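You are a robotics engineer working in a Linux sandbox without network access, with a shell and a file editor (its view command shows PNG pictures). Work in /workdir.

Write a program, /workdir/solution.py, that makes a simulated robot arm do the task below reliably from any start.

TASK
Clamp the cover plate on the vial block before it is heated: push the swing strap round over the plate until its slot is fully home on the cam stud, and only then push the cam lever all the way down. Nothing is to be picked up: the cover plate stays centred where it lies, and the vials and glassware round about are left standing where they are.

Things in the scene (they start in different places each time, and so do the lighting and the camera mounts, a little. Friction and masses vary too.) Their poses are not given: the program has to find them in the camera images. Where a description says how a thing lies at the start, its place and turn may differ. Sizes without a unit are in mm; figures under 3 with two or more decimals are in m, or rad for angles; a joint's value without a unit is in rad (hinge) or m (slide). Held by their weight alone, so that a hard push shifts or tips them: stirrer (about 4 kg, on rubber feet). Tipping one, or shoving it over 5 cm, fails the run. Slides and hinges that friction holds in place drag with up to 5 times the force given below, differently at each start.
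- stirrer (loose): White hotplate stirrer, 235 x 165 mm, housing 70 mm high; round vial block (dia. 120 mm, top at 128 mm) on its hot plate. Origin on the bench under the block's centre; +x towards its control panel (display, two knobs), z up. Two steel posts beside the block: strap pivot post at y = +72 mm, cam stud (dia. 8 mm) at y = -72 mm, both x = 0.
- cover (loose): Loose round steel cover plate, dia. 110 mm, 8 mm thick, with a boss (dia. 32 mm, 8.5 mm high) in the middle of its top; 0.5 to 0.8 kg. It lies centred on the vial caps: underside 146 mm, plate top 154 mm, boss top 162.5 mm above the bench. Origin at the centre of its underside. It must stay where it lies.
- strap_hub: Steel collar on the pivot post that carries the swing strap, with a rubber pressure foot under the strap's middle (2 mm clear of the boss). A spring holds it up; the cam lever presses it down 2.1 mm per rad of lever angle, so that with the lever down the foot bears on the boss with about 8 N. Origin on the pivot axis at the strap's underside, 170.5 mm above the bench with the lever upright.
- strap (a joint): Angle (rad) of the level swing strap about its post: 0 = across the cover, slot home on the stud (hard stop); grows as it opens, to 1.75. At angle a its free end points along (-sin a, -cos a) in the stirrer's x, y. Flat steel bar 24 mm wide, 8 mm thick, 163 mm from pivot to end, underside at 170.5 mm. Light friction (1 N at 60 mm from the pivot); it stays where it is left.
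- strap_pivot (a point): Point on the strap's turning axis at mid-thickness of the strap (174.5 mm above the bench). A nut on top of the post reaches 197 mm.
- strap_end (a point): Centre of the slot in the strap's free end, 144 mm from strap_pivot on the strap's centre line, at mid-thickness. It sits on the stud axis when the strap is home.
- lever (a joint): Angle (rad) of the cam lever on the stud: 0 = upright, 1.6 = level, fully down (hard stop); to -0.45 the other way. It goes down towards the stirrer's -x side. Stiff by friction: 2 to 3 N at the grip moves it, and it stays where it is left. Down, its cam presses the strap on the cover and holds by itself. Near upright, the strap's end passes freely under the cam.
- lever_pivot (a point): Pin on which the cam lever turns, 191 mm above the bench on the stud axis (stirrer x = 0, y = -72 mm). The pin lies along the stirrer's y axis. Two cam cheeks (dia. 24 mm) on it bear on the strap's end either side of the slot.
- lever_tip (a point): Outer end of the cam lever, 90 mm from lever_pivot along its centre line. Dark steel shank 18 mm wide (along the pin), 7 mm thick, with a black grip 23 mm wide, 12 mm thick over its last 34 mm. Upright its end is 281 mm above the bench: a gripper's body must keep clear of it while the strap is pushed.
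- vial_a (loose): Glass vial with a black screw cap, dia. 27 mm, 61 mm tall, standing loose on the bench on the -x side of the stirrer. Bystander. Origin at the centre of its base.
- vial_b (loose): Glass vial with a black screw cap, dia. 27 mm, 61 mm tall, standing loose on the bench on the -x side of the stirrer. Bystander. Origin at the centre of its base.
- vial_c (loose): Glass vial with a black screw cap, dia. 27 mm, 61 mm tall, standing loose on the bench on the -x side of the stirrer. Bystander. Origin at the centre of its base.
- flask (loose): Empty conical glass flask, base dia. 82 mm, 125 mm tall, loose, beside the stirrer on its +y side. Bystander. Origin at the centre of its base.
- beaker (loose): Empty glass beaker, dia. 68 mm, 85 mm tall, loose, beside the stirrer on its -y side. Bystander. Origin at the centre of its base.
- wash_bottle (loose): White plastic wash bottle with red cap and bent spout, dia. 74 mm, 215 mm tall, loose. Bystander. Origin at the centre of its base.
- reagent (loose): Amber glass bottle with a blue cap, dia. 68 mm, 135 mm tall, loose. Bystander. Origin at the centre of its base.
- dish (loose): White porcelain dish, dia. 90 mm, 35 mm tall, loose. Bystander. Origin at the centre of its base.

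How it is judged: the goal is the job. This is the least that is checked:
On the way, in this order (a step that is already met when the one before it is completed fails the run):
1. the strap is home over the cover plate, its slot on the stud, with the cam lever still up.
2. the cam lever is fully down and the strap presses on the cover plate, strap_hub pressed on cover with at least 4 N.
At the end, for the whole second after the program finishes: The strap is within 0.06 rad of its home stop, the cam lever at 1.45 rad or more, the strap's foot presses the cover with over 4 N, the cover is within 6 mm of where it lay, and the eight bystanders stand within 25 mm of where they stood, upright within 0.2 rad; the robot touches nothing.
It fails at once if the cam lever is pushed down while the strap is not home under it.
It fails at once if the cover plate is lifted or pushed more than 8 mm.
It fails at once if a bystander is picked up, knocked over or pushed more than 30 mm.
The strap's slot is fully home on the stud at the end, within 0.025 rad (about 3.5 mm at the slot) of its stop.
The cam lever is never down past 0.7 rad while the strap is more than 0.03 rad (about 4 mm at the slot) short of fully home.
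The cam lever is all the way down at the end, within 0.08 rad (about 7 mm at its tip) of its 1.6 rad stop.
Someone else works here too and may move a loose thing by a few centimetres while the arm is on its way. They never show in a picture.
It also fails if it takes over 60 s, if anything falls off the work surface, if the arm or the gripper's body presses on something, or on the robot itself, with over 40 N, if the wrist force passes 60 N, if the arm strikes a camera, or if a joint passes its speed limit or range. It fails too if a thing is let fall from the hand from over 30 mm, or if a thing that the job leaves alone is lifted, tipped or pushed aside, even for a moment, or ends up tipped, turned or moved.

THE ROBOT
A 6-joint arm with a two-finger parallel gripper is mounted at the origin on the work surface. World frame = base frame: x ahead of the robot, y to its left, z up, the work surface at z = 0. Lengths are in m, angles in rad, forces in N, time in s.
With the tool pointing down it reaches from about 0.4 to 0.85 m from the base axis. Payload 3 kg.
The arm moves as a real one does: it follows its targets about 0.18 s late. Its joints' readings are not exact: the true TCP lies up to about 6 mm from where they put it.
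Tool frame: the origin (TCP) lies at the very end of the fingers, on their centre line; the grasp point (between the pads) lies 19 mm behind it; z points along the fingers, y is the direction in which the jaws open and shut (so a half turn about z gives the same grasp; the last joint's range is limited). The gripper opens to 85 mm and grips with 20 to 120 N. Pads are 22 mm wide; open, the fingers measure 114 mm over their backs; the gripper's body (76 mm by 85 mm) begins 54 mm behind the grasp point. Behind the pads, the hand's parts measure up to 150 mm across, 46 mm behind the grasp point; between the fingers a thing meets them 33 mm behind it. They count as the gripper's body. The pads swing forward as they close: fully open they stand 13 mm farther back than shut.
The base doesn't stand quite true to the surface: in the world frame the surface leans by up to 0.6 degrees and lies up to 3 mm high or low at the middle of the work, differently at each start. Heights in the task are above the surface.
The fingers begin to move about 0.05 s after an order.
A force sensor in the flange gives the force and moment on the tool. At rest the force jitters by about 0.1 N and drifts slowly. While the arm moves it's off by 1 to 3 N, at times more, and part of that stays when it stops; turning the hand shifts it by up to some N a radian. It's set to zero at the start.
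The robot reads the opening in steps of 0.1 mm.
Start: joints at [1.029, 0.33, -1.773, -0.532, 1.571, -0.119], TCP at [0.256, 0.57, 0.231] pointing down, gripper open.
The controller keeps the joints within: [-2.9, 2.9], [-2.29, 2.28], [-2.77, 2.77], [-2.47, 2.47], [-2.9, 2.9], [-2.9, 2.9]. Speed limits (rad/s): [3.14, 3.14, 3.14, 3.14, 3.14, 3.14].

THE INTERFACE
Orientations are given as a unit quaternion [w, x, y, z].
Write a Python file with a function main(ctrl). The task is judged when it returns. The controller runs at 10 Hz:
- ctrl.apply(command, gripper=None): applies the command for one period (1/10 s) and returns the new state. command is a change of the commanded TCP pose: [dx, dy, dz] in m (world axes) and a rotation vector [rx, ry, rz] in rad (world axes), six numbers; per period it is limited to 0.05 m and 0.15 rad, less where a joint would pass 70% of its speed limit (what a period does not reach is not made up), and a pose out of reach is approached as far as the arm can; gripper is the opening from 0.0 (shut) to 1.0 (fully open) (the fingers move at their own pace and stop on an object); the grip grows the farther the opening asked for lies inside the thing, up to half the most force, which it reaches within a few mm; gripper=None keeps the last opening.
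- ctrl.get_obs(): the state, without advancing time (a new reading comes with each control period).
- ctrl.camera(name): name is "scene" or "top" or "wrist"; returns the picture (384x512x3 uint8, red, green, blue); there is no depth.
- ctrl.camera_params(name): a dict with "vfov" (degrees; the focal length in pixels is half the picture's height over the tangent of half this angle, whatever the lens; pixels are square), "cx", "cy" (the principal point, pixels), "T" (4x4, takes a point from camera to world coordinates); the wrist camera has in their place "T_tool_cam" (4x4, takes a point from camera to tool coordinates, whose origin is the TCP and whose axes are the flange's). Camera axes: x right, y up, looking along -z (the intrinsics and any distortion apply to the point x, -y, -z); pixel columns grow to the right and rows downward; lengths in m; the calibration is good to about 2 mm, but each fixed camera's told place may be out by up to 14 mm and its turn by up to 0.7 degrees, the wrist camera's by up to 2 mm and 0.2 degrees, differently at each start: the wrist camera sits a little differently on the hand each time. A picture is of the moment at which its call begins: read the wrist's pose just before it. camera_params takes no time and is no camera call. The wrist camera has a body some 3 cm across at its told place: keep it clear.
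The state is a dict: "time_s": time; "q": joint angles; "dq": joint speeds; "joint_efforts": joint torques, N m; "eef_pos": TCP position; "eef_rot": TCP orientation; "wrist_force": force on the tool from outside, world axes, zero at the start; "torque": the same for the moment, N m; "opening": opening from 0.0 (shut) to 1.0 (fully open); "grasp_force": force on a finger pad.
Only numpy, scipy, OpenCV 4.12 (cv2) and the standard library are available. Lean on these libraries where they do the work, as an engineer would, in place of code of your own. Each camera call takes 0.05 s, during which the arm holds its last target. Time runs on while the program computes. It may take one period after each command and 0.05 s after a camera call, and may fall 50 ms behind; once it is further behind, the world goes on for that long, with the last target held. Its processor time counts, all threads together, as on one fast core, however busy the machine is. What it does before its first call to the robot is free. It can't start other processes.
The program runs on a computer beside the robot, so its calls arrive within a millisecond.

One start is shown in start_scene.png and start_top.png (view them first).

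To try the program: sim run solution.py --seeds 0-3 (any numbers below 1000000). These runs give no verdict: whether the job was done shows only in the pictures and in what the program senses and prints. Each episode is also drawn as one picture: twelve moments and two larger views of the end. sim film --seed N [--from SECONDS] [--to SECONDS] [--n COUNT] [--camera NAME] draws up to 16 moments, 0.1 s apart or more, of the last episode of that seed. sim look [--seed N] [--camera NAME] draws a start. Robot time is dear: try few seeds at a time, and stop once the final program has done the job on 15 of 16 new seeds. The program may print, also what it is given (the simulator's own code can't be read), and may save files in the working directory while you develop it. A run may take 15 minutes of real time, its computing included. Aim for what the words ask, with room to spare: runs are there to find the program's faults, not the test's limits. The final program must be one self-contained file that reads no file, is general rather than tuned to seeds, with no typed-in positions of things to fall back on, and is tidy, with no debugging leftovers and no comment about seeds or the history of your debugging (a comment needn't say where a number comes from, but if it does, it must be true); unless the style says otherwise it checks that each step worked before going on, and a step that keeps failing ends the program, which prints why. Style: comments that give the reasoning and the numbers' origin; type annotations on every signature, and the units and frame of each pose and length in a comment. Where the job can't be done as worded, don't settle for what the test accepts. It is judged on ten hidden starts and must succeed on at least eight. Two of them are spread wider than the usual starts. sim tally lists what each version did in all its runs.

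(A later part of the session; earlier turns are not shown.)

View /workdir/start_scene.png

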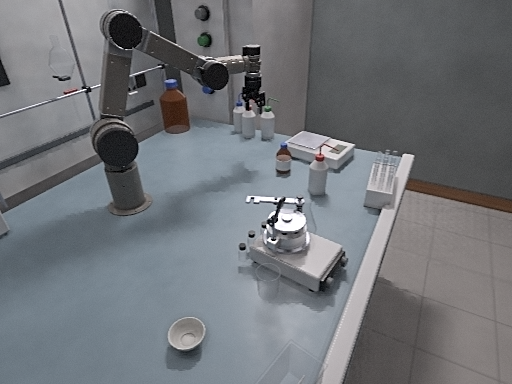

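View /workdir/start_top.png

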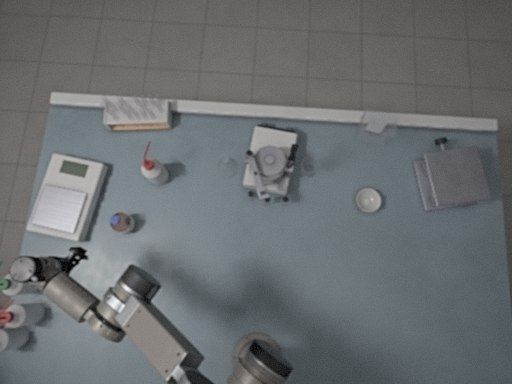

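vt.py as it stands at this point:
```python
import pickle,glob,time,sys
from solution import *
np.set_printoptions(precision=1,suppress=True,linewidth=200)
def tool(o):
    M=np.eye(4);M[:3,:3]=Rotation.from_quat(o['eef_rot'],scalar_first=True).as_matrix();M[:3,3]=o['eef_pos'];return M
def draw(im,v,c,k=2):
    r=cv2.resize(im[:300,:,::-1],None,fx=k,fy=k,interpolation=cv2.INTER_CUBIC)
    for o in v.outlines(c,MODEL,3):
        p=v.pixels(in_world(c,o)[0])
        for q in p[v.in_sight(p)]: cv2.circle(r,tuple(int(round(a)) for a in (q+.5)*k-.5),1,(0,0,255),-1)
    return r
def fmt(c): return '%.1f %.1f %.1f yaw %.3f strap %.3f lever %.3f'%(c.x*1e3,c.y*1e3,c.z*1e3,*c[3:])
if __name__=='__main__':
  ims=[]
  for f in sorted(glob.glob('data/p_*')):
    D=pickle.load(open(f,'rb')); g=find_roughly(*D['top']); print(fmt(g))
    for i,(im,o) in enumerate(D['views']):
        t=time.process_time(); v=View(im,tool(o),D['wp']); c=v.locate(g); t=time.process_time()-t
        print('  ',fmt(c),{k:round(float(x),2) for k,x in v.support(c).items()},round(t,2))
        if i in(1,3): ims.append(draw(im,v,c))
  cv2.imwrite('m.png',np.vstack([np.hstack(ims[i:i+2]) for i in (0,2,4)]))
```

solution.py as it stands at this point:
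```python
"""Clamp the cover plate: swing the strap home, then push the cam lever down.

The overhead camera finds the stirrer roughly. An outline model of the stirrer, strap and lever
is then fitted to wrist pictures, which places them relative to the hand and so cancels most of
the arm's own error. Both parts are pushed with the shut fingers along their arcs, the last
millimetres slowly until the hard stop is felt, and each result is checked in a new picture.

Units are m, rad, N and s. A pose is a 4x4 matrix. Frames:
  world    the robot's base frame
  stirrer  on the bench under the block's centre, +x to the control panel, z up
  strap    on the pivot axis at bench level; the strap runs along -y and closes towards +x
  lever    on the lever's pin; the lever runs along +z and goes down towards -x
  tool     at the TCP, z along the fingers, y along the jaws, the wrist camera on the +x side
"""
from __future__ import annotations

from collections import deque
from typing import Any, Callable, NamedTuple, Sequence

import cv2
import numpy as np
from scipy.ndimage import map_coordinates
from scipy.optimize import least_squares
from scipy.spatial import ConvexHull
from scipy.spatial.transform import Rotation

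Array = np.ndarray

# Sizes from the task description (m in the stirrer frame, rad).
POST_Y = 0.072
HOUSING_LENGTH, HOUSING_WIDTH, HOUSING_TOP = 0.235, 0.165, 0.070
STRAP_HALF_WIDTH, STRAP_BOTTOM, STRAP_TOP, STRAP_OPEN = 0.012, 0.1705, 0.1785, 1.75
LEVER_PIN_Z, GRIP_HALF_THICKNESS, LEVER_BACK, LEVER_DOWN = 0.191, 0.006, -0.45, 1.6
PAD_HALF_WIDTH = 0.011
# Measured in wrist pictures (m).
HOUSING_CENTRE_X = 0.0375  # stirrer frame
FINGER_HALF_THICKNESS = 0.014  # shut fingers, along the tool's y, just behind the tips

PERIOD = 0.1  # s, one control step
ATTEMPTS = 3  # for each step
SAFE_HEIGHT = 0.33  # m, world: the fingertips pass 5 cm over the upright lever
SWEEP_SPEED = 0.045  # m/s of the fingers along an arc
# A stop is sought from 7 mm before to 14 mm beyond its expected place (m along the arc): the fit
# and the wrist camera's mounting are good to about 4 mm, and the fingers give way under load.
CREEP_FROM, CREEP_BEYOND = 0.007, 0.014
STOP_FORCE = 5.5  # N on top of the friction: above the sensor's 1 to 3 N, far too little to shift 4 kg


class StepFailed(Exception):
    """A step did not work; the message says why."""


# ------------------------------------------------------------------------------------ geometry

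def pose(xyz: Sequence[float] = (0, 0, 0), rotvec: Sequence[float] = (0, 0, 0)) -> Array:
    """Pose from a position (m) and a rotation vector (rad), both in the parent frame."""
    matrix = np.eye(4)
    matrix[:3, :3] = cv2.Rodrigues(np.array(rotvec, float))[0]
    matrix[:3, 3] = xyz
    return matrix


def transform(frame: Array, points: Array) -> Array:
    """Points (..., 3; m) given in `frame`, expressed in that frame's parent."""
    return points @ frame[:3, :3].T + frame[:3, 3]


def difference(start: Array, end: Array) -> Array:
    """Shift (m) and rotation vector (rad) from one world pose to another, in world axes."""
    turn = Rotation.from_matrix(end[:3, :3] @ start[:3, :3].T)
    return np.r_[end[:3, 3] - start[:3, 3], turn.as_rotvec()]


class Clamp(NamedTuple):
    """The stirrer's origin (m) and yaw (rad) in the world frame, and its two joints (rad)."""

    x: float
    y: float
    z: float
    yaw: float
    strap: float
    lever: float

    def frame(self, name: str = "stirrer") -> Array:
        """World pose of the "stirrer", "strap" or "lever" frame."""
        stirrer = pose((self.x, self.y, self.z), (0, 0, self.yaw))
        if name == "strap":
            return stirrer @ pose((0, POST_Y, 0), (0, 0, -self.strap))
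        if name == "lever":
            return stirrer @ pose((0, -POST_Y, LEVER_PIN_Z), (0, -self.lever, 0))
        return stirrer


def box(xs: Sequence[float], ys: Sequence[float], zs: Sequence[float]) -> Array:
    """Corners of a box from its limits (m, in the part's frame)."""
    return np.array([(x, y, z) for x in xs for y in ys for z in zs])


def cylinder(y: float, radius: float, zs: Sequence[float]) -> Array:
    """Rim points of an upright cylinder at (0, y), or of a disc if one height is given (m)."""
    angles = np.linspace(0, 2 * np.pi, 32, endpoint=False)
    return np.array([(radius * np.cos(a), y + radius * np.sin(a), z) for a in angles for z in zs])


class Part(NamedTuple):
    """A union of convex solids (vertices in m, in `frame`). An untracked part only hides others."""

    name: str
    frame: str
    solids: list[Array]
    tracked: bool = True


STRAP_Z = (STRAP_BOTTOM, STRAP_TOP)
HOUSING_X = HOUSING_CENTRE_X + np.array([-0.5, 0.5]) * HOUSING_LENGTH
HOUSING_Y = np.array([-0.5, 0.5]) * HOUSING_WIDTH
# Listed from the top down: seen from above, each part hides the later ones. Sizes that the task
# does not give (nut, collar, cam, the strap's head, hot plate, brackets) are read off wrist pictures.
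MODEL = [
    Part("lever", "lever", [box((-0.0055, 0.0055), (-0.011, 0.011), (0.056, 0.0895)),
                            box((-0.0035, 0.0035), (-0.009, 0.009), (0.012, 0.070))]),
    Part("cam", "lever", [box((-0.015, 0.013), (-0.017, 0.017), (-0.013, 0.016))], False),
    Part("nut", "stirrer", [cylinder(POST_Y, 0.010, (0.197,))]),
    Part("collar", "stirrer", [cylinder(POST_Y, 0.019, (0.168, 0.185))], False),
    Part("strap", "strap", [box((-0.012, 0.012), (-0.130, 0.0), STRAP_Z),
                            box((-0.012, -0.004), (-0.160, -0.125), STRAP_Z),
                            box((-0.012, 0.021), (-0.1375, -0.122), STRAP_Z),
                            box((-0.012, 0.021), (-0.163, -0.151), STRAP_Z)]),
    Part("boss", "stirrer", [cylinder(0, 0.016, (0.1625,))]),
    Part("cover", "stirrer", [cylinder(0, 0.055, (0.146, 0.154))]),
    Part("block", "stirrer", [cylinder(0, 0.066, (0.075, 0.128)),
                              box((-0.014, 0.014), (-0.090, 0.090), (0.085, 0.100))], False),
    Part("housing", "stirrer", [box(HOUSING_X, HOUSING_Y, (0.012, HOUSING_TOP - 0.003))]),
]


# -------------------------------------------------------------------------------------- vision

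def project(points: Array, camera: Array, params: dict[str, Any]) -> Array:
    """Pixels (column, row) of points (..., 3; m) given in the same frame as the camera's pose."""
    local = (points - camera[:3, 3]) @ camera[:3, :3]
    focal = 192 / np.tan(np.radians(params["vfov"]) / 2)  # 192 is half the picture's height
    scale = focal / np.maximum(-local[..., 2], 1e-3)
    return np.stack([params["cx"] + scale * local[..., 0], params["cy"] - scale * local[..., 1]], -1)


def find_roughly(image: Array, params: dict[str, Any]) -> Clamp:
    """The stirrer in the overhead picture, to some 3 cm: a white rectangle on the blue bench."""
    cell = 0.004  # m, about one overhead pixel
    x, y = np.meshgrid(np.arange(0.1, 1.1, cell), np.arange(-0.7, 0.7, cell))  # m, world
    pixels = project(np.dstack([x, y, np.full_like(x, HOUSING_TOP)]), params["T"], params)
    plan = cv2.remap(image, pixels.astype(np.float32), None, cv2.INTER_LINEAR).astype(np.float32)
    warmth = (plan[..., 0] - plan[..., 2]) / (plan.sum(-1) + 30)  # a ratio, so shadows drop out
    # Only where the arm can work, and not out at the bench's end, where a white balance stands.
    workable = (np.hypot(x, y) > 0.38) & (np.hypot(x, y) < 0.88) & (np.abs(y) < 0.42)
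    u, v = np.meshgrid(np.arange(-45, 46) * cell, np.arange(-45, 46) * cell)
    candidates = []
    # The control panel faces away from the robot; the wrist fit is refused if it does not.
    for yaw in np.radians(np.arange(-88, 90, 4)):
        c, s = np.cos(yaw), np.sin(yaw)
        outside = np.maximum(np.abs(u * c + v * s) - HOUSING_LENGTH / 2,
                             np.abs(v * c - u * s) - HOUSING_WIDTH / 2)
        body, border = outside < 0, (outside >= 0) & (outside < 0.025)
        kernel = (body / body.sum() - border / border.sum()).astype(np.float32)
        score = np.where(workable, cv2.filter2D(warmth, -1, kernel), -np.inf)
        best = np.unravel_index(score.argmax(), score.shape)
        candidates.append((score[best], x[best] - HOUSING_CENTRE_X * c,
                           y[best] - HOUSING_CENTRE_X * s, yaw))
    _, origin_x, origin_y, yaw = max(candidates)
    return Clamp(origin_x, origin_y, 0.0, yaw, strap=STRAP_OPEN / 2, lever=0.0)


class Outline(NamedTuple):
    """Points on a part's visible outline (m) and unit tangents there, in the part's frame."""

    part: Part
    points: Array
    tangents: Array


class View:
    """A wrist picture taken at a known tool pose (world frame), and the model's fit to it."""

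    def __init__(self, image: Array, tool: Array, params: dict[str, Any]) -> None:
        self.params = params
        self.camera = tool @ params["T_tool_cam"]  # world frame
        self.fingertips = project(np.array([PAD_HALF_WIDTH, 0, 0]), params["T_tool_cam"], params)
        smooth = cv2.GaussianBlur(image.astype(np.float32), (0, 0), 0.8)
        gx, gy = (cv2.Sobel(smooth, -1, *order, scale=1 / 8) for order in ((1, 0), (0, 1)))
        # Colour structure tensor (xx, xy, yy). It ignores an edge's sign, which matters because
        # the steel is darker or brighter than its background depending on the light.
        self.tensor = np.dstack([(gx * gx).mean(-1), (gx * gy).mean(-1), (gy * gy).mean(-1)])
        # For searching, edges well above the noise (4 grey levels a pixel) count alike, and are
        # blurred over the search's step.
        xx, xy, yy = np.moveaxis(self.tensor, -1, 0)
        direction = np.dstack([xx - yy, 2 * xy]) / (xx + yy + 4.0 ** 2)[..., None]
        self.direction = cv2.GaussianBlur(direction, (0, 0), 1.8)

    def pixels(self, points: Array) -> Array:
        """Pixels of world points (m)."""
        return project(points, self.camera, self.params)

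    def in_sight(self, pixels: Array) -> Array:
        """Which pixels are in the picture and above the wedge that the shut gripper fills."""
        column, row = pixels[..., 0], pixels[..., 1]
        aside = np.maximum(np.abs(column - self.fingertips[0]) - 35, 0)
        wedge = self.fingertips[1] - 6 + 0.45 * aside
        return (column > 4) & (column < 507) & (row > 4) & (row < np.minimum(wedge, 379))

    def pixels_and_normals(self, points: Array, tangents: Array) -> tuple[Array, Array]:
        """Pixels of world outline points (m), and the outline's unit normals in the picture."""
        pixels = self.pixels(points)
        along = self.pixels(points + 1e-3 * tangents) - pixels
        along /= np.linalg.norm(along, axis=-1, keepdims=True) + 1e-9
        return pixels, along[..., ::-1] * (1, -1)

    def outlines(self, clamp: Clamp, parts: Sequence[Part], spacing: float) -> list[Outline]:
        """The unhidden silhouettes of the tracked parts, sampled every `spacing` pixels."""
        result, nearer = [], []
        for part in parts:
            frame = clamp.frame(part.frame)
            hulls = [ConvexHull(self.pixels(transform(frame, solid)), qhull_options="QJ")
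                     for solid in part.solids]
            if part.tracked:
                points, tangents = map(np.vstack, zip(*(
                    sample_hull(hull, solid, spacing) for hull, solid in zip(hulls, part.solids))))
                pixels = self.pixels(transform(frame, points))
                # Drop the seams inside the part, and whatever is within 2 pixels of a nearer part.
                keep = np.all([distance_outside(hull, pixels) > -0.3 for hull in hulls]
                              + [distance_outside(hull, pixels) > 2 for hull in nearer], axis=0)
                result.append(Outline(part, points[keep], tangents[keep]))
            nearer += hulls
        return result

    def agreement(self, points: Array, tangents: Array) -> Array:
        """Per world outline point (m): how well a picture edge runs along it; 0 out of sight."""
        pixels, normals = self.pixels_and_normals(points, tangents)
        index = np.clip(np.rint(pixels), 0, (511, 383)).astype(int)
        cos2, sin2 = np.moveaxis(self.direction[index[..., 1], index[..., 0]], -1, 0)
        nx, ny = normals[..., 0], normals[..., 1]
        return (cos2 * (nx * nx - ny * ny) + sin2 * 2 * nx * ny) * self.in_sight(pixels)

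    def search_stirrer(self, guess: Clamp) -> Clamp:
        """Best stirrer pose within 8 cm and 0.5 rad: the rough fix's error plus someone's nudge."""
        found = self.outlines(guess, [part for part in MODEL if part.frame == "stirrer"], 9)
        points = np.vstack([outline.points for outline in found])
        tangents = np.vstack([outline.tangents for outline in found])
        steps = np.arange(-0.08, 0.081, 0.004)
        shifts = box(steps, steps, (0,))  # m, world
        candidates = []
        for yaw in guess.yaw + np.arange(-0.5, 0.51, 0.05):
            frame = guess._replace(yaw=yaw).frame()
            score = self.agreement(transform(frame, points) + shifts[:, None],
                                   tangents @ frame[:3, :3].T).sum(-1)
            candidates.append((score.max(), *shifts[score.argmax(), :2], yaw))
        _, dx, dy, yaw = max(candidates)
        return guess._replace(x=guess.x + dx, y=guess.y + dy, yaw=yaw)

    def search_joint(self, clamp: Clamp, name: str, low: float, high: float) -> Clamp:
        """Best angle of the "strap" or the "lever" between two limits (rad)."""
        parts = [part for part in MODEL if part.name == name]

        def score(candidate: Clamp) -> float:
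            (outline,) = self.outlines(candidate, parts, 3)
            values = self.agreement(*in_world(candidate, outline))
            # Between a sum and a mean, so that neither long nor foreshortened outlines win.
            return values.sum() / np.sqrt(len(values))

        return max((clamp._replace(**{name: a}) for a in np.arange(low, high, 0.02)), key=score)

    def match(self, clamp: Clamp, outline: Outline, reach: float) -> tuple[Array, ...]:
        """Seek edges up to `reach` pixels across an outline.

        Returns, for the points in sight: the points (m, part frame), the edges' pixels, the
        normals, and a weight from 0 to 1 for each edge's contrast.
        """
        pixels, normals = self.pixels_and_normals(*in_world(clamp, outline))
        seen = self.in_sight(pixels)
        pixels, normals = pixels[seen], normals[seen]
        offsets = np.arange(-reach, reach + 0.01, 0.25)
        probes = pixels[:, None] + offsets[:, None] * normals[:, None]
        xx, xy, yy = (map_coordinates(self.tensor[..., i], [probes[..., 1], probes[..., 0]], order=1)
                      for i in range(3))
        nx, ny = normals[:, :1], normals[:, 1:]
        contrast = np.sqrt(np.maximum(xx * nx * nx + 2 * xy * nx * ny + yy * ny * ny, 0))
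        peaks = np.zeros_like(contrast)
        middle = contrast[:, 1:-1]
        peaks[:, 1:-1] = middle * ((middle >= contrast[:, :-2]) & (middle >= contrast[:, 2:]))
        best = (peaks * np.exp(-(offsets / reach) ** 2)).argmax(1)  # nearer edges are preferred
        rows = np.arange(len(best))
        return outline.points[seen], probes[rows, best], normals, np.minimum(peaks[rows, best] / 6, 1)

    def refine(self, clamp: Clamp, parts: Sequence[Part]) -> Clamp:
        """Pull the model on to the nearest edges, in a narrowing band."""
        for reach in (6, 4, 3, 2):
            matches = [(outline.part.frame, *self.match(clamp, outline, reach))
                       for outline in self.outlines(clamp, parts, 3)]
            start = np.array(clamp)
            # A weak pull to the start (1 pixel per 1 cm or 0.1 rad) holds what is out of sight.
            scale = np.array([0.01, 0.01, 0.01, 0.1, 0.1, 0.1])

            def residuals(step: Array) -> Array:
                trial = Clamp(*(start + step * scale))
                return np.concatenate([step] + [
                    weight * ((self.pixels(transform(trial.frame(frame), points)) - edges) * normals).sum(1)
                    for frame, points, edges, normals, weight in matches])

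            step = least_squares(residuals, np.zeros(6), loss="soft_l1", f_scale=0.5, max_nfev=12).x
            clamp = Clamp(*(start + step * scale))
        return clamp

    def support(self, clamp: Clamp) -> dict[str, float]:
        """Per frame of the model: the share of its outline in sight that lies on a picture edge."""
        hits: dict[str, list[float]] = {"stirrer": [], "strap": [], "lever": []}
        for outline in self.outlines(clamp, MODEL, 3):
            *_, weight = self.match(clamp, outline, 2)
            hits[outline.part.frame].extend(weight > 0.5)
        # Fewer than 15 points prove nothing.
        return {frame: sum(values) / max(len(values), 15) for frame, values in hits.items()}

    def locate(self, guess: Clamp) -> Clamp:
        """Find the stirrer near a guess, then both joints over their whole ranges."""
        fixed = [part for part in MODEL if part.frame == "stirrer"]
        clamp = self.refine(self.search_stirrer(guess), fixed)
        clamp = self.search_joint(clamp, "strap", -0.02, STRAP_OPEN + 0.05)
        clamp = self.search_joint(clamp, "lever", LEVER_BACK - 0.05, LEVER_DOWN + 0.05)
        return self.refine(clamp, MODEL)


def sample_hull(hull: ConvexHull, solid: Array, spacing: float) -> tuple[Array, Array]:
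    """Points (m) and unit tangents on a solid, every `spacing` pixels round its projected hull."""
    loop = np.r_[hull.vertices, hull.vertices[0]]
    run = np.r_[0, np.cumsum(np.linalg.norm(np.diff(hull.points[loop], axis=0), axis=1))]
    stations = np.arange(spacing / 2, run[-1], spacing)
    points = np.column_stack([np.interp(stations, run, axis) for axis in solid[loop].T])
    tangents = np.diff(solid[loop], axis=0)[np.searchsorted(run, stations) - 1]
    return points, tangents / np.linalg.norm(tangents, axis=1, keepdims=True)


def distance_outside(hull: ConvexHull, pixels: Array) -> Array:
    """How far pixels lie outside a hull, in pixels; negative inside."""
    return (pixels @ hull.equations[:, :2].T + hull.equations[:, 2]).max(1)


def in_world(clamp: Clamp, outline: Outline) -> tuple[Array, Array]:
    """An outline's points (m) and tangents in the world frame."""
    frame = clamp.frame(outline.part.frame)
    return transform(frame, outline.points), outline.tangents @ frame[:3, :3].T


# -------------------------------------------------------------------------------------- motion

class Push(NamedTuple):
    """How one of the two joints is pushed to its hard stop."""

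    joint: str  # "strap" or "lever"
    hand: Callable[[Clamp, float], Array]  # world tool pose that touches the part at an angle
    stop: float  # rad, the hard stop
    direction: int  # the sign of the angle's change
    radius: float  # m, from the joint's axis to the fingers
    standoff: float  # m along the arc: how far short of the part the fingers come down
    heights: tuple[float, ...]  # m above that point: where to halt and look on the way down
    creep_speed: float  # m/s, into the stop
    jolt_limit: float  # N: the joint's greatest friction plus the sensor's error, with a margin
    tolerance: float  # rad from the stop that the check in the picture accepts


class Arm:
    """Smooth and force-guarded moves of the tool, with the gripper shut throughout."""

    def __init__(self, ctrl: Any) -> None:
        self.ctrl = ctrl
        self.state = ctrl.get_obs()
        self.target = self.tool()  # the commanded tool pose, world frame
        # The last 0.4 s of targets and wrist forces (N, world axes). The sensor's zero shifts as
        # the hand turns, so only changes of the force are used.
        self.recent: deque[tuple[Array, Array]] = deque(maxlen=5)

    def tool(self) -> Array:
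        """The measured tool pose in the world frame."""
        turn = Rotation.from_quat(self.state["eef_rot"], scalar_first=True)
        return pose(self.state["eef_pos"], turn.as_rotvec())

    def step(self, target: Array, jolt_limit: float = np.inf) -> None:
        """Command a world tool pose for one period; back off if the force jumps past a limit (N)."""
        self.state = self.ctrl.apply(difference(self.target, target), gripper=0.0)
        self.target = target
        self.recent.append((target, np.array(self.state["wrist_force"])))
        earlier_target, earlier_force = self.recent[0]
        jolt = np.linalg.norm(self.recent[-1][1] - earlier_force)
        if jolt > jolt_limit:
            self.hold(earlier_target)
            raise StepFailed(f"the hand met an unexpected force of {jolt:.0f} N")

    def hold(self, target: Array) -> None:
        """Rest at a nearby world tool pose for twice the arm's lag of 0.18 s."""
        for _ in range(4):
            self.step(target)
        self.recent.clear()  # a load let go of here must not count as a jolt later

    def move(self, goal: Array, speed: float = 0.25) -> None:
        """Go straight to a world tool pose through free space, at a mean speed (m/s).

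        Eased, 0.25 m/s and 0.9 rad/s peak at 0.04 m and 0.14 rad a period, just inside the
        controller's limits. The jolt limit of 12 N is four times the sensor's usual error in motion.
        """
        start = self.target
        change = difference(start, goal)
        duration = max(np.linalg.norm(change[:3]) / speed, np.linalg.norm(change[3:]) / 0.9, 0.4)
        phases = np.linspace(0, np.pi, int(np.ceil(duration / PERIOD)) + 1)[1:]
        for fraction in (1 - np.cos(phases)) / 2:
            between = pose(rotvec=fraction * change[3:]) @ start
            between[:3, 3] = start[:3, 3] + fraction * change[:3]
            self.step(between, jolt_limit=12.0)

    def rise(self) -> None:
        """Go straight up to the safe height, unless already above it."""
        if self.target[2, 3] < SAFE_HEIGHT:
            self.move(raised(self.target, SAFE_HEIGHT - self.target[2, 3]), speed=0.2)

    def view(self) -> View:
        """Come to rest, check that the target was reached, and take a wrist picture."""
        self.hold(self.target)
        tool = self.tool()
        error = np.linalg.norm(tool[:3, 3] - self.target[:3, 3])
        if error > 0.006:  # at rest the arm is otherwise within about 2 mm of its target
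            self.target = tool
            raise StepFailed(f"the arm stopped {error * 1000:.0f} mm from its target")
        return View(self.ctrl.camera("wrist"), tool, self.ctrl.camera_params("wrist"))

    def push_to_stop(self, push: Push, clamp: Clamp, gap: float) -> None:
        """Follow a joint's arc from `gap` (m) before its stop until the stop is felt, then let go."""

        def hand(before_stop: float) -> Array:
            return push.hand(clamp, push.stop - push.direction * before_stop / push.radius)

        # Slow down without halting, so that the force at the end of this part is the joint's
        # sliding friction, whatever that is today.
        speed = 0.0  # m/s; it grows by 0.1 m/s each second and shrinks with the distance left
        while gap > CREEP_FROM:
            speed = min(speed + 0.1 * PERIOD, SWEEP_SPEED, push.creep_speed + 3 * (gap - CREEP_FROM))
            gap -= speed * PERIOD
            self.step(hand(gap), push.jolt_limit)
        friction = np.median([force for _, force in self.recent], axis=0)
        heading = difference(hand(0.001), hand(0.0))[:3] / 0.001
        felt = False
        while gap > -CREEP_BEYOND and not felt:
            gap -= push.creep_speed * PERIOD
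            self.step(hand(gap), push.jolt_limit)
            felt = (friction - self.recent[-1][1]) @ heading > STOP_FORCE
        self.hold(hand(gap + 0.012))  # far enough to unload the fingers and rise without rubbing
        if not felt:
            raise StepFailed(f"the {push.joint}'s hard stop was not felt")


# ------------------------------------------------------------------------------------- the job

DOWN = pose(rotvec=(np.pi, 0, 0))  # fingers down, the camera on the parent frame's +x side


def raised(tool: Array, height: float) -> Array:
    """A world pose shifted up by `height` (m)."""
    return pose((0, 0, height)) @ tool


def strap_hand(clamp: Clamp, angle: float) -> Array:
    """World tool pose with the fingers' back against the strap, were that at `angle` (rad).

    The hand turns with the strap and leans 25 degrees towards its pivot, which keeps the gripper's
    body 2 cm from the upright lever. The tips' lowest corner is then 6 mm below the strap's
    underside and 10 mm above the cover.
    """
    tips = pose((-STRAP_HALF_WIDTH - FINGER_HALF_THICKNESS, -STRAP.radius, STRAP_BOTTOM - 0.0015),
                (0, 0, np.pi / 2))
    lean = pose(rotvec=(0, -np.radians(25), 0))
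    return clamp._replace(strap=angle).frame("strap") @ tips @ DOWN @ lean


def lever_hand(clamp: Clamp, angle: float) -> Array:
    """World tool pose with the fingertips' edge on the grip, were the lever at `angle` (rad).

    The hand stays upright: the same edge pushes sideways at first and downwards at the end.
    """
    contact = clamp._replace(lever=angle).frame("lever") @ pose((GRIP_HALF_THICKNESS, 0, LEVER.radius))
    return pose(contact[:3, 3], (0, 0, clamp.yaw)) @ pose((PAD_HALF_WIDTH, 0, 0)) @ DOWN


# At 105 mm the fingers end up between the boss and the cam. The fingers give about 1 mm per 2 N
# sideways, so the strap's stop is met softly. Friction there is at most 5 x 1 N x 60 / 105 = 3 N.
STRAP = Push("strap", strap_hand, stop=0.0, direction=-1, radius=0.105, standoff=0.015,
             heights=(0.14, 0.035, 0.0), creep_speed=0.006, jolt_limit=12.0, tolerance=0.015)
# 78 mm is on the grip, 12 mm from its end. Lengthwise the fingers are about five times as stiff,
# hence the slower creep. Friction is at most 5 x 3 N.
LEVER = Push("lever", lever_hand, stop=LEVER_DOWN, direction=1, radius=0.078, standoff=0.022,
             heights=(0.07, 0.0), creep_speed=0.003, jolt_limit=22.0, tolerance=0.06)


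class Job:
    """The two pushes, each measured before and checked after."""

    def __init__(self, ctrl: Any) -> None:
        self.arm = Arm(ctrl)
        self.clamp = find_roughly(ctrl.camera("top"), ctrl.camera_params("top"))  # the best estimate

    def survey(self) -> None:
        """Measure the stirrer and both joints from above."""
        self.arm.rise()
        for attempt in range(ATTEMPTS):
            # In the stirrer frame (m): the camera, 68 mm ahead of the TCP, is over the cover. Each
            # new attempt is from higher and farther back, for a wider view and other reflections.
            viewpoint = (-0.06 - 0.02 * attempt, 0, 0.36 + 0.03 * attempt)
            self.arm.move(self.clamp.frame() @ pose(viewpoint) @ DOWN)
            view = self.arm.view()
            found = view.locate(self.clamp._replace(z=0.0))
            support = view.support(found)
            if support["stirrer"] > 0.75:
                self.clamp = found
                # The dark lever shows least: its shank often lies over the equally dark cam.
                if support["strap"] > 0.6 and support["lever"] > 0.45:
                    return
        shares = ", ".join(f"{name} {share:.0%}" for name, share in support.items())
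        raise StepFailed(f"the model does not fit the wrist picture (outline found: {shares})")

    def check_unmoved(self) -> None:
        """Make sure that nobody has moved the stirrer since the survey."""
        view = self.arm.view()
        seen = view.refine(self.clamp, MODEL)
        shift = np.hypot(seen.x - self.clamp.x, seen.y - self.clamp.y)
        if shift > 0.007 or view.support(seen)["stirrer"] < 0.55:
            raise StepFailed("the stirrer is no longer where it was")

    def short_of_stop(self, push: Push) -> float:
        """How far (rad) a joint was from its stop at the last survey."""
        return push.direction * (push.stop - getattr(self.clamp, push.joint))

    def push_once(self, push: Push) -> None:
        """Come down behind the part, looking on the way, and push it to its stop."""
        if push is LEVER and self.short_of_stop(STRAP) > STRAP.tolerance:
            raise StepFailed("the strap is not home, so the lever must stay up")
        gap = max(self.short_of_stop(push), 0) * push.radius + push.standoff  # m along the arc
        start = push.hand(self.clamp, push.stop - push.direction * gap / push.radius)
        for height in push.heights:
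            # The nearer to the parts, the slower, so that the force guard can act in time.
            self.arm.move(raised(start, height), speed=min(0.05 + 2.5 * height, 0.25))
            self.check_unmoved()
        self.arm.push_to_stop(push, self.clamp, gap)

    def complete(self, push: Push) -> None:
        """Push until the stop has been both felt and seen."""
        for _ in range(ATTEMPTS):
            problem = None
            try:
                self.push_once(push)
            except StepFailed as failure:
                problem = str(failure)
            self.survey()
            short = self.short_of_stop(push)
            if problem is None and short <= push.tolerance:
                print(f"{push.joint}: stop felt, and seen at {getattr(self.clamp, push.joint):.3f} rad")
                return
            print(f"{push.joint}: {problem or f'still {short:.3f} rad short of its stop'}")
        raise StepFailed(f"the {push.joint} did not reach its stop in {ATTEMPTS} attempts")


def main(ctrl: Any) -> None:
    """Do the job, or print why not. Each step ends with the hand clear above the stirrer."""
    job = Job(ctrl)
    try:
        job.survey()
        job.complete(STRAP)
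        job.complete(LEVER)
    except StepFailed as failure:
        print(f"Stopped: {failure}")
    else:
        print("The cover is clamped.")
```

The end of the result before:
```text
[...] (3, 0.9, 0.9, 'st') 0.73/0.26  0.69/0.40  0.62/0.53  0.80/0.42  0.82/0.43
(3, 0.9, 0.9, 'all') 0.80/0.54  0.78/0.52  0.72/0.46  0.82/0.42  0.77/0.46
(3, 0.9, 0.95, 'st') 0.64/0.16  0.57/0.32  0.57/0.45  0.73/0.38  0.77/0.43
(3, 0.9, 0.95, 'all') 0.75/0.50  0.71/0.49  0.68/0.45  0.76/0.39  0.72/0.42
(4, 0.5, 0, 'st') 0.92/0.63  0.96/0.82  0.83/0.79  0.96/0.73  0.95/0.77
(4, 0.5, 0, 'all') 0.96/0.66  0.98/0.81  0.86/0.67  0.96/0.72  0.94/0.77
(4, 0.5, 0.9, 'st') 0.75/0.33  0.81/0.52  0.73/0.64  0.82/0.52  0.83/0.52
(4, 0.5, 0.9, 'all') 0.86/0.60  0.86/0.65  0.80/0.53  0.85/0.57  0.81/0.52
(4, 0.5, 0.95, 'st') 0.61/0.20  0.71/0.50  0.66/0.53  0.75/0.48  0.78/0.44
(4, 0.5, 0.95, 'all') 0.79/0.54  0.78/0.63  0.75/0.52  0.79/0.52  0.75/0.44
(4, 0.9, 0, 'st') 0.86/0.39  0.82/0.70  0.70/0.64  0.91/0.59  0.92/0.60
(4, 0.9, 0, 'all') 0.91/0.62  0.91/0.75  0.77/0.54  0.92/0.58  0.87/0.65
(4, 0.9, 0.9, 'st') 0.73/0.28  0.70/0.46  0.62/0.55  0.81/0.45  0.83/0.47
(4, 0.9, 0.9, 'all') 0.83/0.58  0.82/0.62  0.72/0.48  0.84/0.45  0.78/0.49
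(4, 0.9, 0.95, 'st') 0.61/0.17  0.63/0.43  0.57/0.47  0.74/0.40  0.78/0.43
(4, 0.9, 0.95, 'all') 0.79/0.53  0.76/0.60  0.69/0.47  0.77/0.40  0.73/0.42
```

```bash
cd /workdir; python3 - <<'E'
import pickle,numpy as np
np.set_printoptions(precision=1,suppress=True)
L=pickle.load(open('data/r_269473.pkl','rb'))
p=L['pics'][0][2]['eef_pos'].copy()
for c,o in L['obs']:
    p=p+c[:3]
    if 7<o['time_s']<14.8 or 26.8<o['time_s']<28: print('%.1f'%o['time_s'],p*1e3,(o['eef_pos']-p)*1e3,o['wrist_force'])
E
```

```text
7.1 [512.2  12.4 203.4] [0.2 0.3 1.3] [ 0.1 -1.5  0. ]
7.3 [512.2  12.4 201.7] [0.1 0.3 2.4] [ 0.3 -1.3 -0.3]
7.4 [512.2  12.4 196.8] [0.1 0.3 6. ] [ 0.3 -1.2 -0. ]
7.5 [512.2  12.4 189.8] [0.1 0.3 9.8] [ 0.4 -0.7  0.2]
7.6 [512.2  12.4 182. ] [ 0.1  0.3 12.3] [ 0.6 -1.3 -0.6]
7.7 [512.2  12.4 175. ] [ 0.1  0.3 12.6] [-0.2 -1.7  0.2]
7.8 [512.2  12.4 170.2] [ 0.1  0.3 10.6] [ 0.1 -1.5 -0.3]
7.9 [512.2  12.4 168.4] [0.  0.3 6.7] [-0.1 -2.  -0. ]
8.0 [512.2  12.4 168.4] [0.  0.3 3.2] [ 0.2 -1.  -0.2]
8.1 [512.2  12.4 168.4] [0.  0.3 1.6] [ 0.4 -1.1 -0.2]
8.2 [512.2  12.4 168.4] [0.1 0.3 1. ] [ 0.1 -1.2 -0.6]
8.3 [512.2  12.4 168.4] [0.1 0.1 0.8] [ 0.1 -1.3 -0.2]
8.5 [512.1  11.4 168.4] [0.1 1.1 0.6] [ 0.2 -1.5 -0.4]
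8.6 [512.    9.3 168.4] [0.1 2.7 0.4] [ 0.4 -1.2 -0.6]
8.7 [512.    6.2 168.4] [0.1 4.5 0. ] [ 0.5 -0.7 -0.7]
8.8 [512.    2.1 168.4] [-0.2  6.6 -0.6] [ 0.2 -1.2 -0.2]
8.9 [512.3  -2.5 168.4] [-0.6  8.3 -1.4] [ 0.3 -1.1 -1. ]
9.0 [512.7  -7.1 168.4] [-1.1  9.5 -2.4] [ 1. -1. -1.]
9.1 [513.3 -11.7 168.4] [-1.7 10.5 -3.3] [ 0.2  2.  -0.3]
9.2 [514.2 -16.3 168.4] [-2.1 11.4 -3.6] [-2.6  1.1  1.1]
9.3 [515.2 -20.8 168.4] [-2.5 12.1 -3.7] [-3.4 -0.   0.9]
9.4 [516.4 -25.3 168.4] [-2.8 12.8 -3.7] [-3.5  0.6  0.4]
9.5 [517.8 -29.7 168.4] [-3.2 12.8 -3.7] [-2.2  0.   0.7]
9.6 [519.4 -34.  168.4] [-3.5 12.6 -3.8] [-3.5  0.1  0.5]
9.7 [521.2 -38.3 168.4] [-3.7 12.5 -3.8] [-3.8  0.1  0.3]
9.8 [523.2 -42.5 168.4] [-4.  12.3 -3.8] [-3.2  0.5  0. ]
9.9 [525.3 -46.6 168.4] [-4.3 12.2 -3.6] [-3.   0.1  0.5]
10.0 [527.7 -50.6 168.4] [-4.5 12.  -3.3] [-3.6 -0.2 -1.5]
10.1 [530.2 -54.5 168.4] [-4.7 11.9 -2.7] [-3.1  1.  -2.4]
10.2 [532.8 -58.3 168.4] [-4.7 11.9 -1.8] [-2.   0.9 -2.4]
10.3 [535.6 -62.  168.4] [-4.7 11.7 -0.6] [-3.2  0.2 -2.2]
10.4 [538.6 -65.6 168.4] [-4.6 11.5  0.8] [-2.6  0.8 -3.2]
10.5 [541.7 -69.  168.4] [-4.9 11.3  0.8] [-3.5  1.1 -2. ]
10.6 [545.  -72.3 168.4] [-5.2 11.   0.8] [-3.2 -0.7 -2.8]
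10.7 [548.4 -75.4 168.4] [-5.4 10.6  0.9] [-2.6 -0.1 -2.6]
10.8 [551.9 -78.4 168.4] [-5.6 10.3  0.9] [-4.1  0.2 -2.5]
10.9 [555.6 -81.3 168.4] [-5.8 10.   0.9] [-3.8 -1.1 -1.8]
11.0 [559.4 -84.  168.4] [-6.   9.7  0.9] [-3.1 -0.8 -2.1]
11.1 [563.3 -86.5 168.4] [-6.2  9.4  1. ] [-4.  -1.1 -1.9]
11.2 [567.3 -88.8 168.4] [-6.4  9.   1. ] [-3.1 -0.6 -1.3]
11.3 [571.3 -91.  168.4] [-6.5  8.7  1. ] [-3.4 -0.6 -2.5]
11.4 [575.5 -93.  168.4] [-6.6  8.3  1.1] [-3.4 -0.6 -1.9]
11.5 [579.8 -94.8 168.4] [-6.8  8.   1.1] [-3.5 -0.8 -1.8]
11.6 [583.2 -96.1 168.4] [-6.   7.4  1.2] [-3.2 -1.1 -1.9]
11.7 [585.5 -97.  168.4] [-4.7  6.7  1.2] [-3.6 -0.7 -1.1]
11.8 [587.2 -97.5 168.4] [-3.4  6.1  1.2] [-4.2 -0.8 -2.4]
11.9 [588.4 -97.9 168.4] [-2.3  5.2  1.2] [-1.8  2.  -1.4]
12.0 [589.2 -98.1 168.4] [-1.6  3.6  1.1] [-2.2  2.3 -1.3]
12.1 [589.8 -98.3 168.4] [-1.1  2.1  1. ] [-2.3  2.4 -0.1]
12.2 [590.4 -98.5 168.4] [-1.   1.1  1. ] [-2.7  2.5  0.1]
12.3 [591.  -98.7 168.4] [-1.   0.5  0.9] [-2.5  2.5 -0.1]
12.4 [591.6 -98.8 168.4] [-1.   0.2  0.9] [-2.2  2.1 -0.2]
12.5 [592.2 -99.  168.4] [-1.1  0.   0.9] [-2.9  2.5 -0.3]
12.6 [592.8 -99.1 168.4] [-1.   0.1  0.8] [-2.6  1.6 -0.4]
12.7 [593.4 -99.3 168.4] [-1.   0.2  0.7] [-2.7  1.4 -0.1]
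12.8 [594.  -99.4 168.4] [-1.   0.2  0.7] [-3.   0.8  0.4]
12.9 [594.6 -99.6 168.4] [-1.   0.2  0.7] [-2.6  0.7 -0. ]
13.0 [595.2 -99.7 168.4] [-1.   0.3  0.7] [-2.9  0.1  0.2]
13.1 [595.8 -99.9 168.4] [-1.   0.3  0.6] [-3.1 -0.5  0.1]
13.2 [ 596.4 -100.   168.4] [-1.   0.3  0.6] [-3.6 -0.1  0.5]
13.3 [ 597.  -100.1  168.4] [-1.1  0.3  0.6] [-4.8 -0.6  0.6]
13.4 [ 597.6 -100.3  168.4] [-1.1  0.3  0.5] [-5.5 -1.   0.6]
13.5 [ 598.2 -100.4  168.4] [-1.2  0.3  0.5] [-6.4 -0.3  0.7]
13.6 [ 598.8 -100.5  168.4] [-1.2  0.3  0.4] [-7.8 -0.3  0.2]
13.7 [ 599.4 -100.6  168.4] [-1.3  0.3  0.3] [-8.8 -0.2  1. ]
13.8 [587.4 -97.6 168.4] [10.8 -2.8  0.3] [-9.3 -0.1  2.7]
13.9 [587.4 -97.6 168.4] [ 5.7 -2.1 -3.6] [ 0.2 -0.2 -1.4]
14.0 [587.4 -97.6 168.4] [ 1.7 -1.6 -4.8] [-0.6 -0.  -0.4]
14.1 [587.4 -97.6 168.4] [-0.5 -1.3 -4.5] [-0.7  0.5 -1. ]
14.2 [587.4 -97.6 173.3] [-1.6 -1.4 -8. ] [-0.4 -0.2 -0.9]
14.3 [587.4 -97.6 187.3] [ -1.9  -1.7 -17.9] [ 0.3  0.5 -2.1]
14.4 [587.4 -97.6 208.8] [ -1.2  -1.4 -29.1] [-0.1  0.  -1.7]
14.5 [587.4 -97.6 235.2] [ -0.7  -1.1 -39.6] [-1.1  1.1 -2. ]
14.6 [587.4 -97.6 263.2] [ -0.1  -1.1 -46.2] [-0.6 -1.3 -1.5]
14.7 [587.4 -97.6 289.6] [  0.4  -1.1 -47.5] [-1.3  0.3 -1.1]
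26.8 [ 556.1 -139.7  195.7] [0.1 0.2 1.1] [-1.4 -1.7  2.9]
26.9 [ 556.1 -139.7  195.4] [0.1 0.2 1.1] [-1.6 -1.4  3.6]
27.0 [ 556.1 -139.7  195.1] [0.2 0.1 1.3] [-3.8 -1.2  6.4]
27.1 [ 556.  -139.7  194.8] [0.2 0.1 1.5] [-6.3 -0.7  9.7]
27.2 [ 557.6 -139.7  206.8] [ -1.3   0.  -10.4] [-6.7 -0.5 10.2]
27.3 [ 557.6 -139.7  206.8] [ -1.9   0.2 -10.3] [ 3.6 -2.4  3.5]
27.4 [ 557.6 -139.7  206.8] [-2.8  0.6 -9.1] [ 0.3 -1.2 -1.1]
27.5 [ 557.6 -139.7  206.8] [-1.8  0.2 -5.4] [ 0.1 -1.4 -1.7]
27.6 [ 557.6 -139.7  212.9] [-1.1 -0.  -8.4] [ 1.1 -1.4 -1.7]
27.7 [ 557.6 -139.7  230. ] [ -0.8  -0.2 -20.1] [ 1.  -2.2 -0.3]
27.8 [ 557.6 -139.7  254.7] [ -0.3  -0.4 -33.2] [ 1.  -1.5 -1.4]
27.9 [ 557.6 -139.7  282.1] [  0.2  -0.6 -42.4] [ 2.4 -0.6 -3.6]
```

```bash
cd /workdir; python3 - <<'E'
s=open('solution.py').read()
def rep(a,b):
    global s
    assert s.count(a)==1,a
    s=s.replace(a,b)
rep("STRAP_Z = (STRAP_BOTTOM, STRAP_TOP)\n","BEVEL = 0.001  # m: the strap's edges are rounded, so it looks this much smaller all round\nSTRAP_X = STRAP_HALF_WIDTH - BEVEL\nSTRAP_Z = (STRAP_BOTTOM + BEVEL, STRAP_TOP - BEVEL)\n")
rep("box((-0.012, 0.012), (-0.130","box((-STRAP_X, STRAP_X), (-0.130")
s=s.replace("box((-0.012, ","box((-STRAP_X, ")
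rep("cylinder(POST_Y, 0.010,","cylinder(POST_Y, 0.0105,")
rep("""        normals, and a weight from 0 to 1 for each edge's contrast.
""","""        normals, and a weight from 0 to 1 for each edge's contrast. An edge more than 18 degrees
        askew (cos^2 < 0.9) belongs to something else, such as the steel's brush marks, and weighs 0.
""")
rep("""        rows = np.arange(len(best))
        return outline.points[seen], probes[rows, best], normals, np.minimum(peaks[rows, best] / 6, 1)
""","""        pick = np.arange(len(best)), best
        aligned = peaks[pick] ** 2 > 0.9 * (xx + yy)[pick]
        return outline.points[seen], probes[pick], normals, np.minimum(peaks[pick] / 6, 1) * aligned
""")
a=s.index("    def support(");b=s.index("    def locate(")
s=s[:a]+'''    def support(self, clamp: Clamp, *frames: str) -> float:
        """The share of the outline in sight, of the parts in these frames, that lies on an edge."""
        weights = np.concatenate([self.match(clamp, outline, 3)[-1]
                                  for outline in self.outlines(clamp, MODEL, 3)
                                  if outline.part.frame in frames])
        return np.sum(weights > 0.5) / max(len(weights), 15)  # a handful of points proves nothing

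'''+s[b:]
rep("""            support = view.support(found)
            if support["stirrer"] > 0.75:""","""            support = {name: view.support(found, name) for name in ("stirrer", "strap", "lever")}
            if support["stirrer"] > GOOD_FIT:""")
rep("""                # The dark lever shows least: its shank often lies over the equally dark cam.
                if support["strap"] > 0.6 and support["lever"] > 0.45:""","""                # Less is asked of the joints: they may lie over parts of their own colour.
                if support["strap"] > 0.5 and support["lever"] > 0.4:""")
rep("""view.support(seen)["stirrer"] < 0.55""","""view.support(seen, "stirrer", "strap") < GOOD_FIT""")
rep("SAFE_HEIGHT = ","GOOD_FIT = 0.66  # share of the outline found: a true fit has about 0.8 or more, a false one under 0.6\nSAFE_HEIGHT = ")
rep("""        self.hold(hand(gap + 0.012))  # far enough to unload the fingers and rise without rubbing
""","""        # Back off and up: the hand sags by some 5 mm for a moment when the joints reverse.
        self.hold(raised(hand(gap + 0.012), 0.008))
""")
rep("""The tips' lowest corner is then 6 mm below the strap's
    underside and 10 mm above the cover.""","""The tips' lowest corner is then midway between the cover's top
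    and the strap's top, 12 mm from each.""")
rep("""    tips = pose((-STRAP_HALF_WIDTH - FINGER_HALF_THICKNESS, -STRAP.radius, STRAP_BOTTOM - 0.0015),
                (0, 0, np.pi / 2))""","""    tips = pose((-STRAP_HALF_WIDTH - FINGER_HALF_THICKNESS, -STRAP.radius, STRAP_BOTTOM), (0, 0, np.pi / 2))""")
rep("tolerance=0.015","tolerance=0.018")
rep("tolerance=0.06","tolerance=0.07")
r='''def raised(tool: Array, height: float) -> Array:
    """A world pose shifted up by `height` (m)."""
    return pose((0, 0, height)) @ tool


'''
rep(r,"");rep("def transform(",r+"def transform(")
open('solution.py','w').write(s)
E
cat > vt5.py <<'E'
from vt import *
np.set_printoptions(precision=3)
Ls=[L for L in (pickle.load(open(f,'rb')) for f in sorted(glob.glob('data/r_*'))) if 'fits' in L]
rng=np.random.default_rng(1)
for L in Ls:
    for i in (1,5,8):
        n,im,o=L['pics'][i]; v=View(im,tool(o),L['wp']); c=Clamp(*L['fits'][i-1])
        d=rng.uniform(-1,1,3)*[.055,.055,.35]; r=v.locate(c._replace(x=c.x+d[0],y=c.y+d[1],yaw=c.yaw+d[2],z=0))
        print(fmt(r),'|',(np.array(r)-c),np.array([v.support(r,k) for k in('stirrer','strap','lever')]))
    out=[]
    for i,base in((2,0),(3,0),(4,0),(6,4),(7,4)):
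        n,im,o=L['pics'][i]; v=View(im,tool(o),L['wp']); c=Clamp(*L['fits'][base]); s=[]
        for k in range(8):
            a=k*np.pi/4;d=rng.uniform(.015,.04); g=c._replace(x=c.x+d*np.cos(a),y=c.y+d*np.sin(a)); r=v.refine(g,MODEL)
            if np.hypot(r.x-g.x,r.y-g.y)<.007: s.append(v.support(r,'stirrer','strap'))
        r=v.refine(c,MODEL)
        out.append('%.2f(%.1f)/%.2f'%(v.support(r,'stirrer','strap'),1e3*np.hypot(r.x-c.x,r.y-c.y),max(s+[0])))
    print('    ',out)
E
OMP_NUM_THREADS=1 python3 vt5.py
```

```text
576.6 206.8 2.0 yaw -0.145 strap 1.335 lever -0.123 | [-0.    -0.    -0.001  0.002 -0.005 -0.001] [0.864 0.985 0.612]
577.1 206.9 3.5 yaw -0.148 strap -0.004 lever -0.120 | [-0.    -0.     0.     0.001  0.     0.   ] [0.754 0.908 0.66 ]
576.9 206.6 2.8 yaw -0.145 strap -0.005 lever 1.557 | [-0.     0.    -0.    -0.001 -0.001 -0.006] [0.758 0.89  0.746]
     ['0.89(0.8)/0.54', '0.87(2.7)/0.62', '0.87(2.9)/0.63', '0.85(2.1)/0.52', '0.88(2.3)/0.49']
676.3 -23.8 2.3 yaw -0.465 strap 1.365 lever -0.107 | [-0.     0.     0.001 -0.001  0.005 -0.002] [0.864 0.814 0.706]
676.2 -24.0 3.0 yaw -0.465 strap -0.009 lever -0.108 | [ 0.    -0.     0.    -0.002  0.006 -0.001] [0.836 0.921 0.627]
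676.0 -24.3 3.2 yaw -0.460 strap -0.010 lever 1.615 | [-0.     0.     0.001 -0.002 -0.005  0.005] [0.82  0.913 0.866]
     ['0.87(2.5)/0.41', '0.90(1.6)/0.42', '0.89(1.1)/0.35', '0.86(2.3)/0.64', '0.87(1.9)/0.36']
678.1 57.2 0.1 yaw 0.155 strap 0.842 lever 0.107 | [-0.    -0.     0.    -0.001  0.007 -0.001] [0.839 0.916 0.596]
678.3 57.2 0.7 yaw 0.155 strap -0.008 lever 0.107 | [-0.     0.     0.001 -0.001 -0.002 -0.003] [0.784 0.879 0.625]
678.5 57.1 0.1 yaw 0.159 strap -0.008 lever 1.583 | [-0.     0.     0.    -0.002 -0.005 -0.009] [0.77  0.837 0.701]
     ['0.90(0.9)/0.53', '0.91(1.6)/0.47', '0.94(1.6)/0.43', '0.83(2.0)/0.38', '0.86(2.1)/0.47']
645.3 52.9 1.1 yaw -0.238 strap 0.992 lever -0.041 | [-0.     0.     0.    -0.     0.001 -0.002] [0.871 0.812 0.571]
645.7 52.8 1.0 yaw -0.240 strap 0.001 lever -0.040 | [ 0.     0.     0.    -0.002 -0.002 -0.002] [0.857 0.901 0.5  ]
645.8 52.6 -0.0 yaw -0.237 strap 0.002 lever 1.566 | [ 0.     0.    -0.    -0.001 -0.003 -0.007] [0.835 0.9   0.672]
     ['0.89(1.6)/0.42', '0.87(2.2)/0.42', '0.90(2.5)/0.41', '0.85(1.8)/0.45', '0.86(2.5)/0.55']
621.5 -66.5 -0.1 yaw 0.020 strap 1.274 lever -0.267 | [-0.    -0.     0.     0.     0.005 -0.001] [0.882 0.973 0.709]
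621.5 -66.6 -0.8 yaw 0.022 strap 0.003 lever -0.269 | [-0.    -0.    -0.     0.003  0.01  -0.002] [0.856 0.975 0.702]
621.7 -66.7 -0.8 yaw 0.024 strap 0.005 lever 1.564 | [-0.    -0.    -0.     0.001  0.    -0.009] [0.853 0.955 0.824]
     ['0.90(2.6)/0.44', '0.91(2.8)/0.28', '0.92(1.1)/0.28', '0.88(1.8)/0.50', '0.83(1.7)/0.43']
633.4 -23.9 4.1 yaw -0.496 strap 1.251 lever -0.294 | [-0.     0.     0.     0.     0.016 -0.001] [0.943 0.962 0.621]
633.5 -24.1 4.6 yaw -0.493 strap 0.002 lever -0.283 | [-0.     0.     0.001 -0.001  0.001 -0.001] [0.849 0.963 0.741]
633.6 -24.4 4.4 yaw -0.491 strap 0.001 lever 1.588 | [ 0.     0.     0.001 -0.002 -0.003  0.007] [0.88  0.956 0.836]
     ['0.90(1.5)/0.45', '0.89(2.5)/0.44', '0.86(3.3)/0.53', '0.85(2.9)/0.39', '0.90(3.0)/0.44']
```

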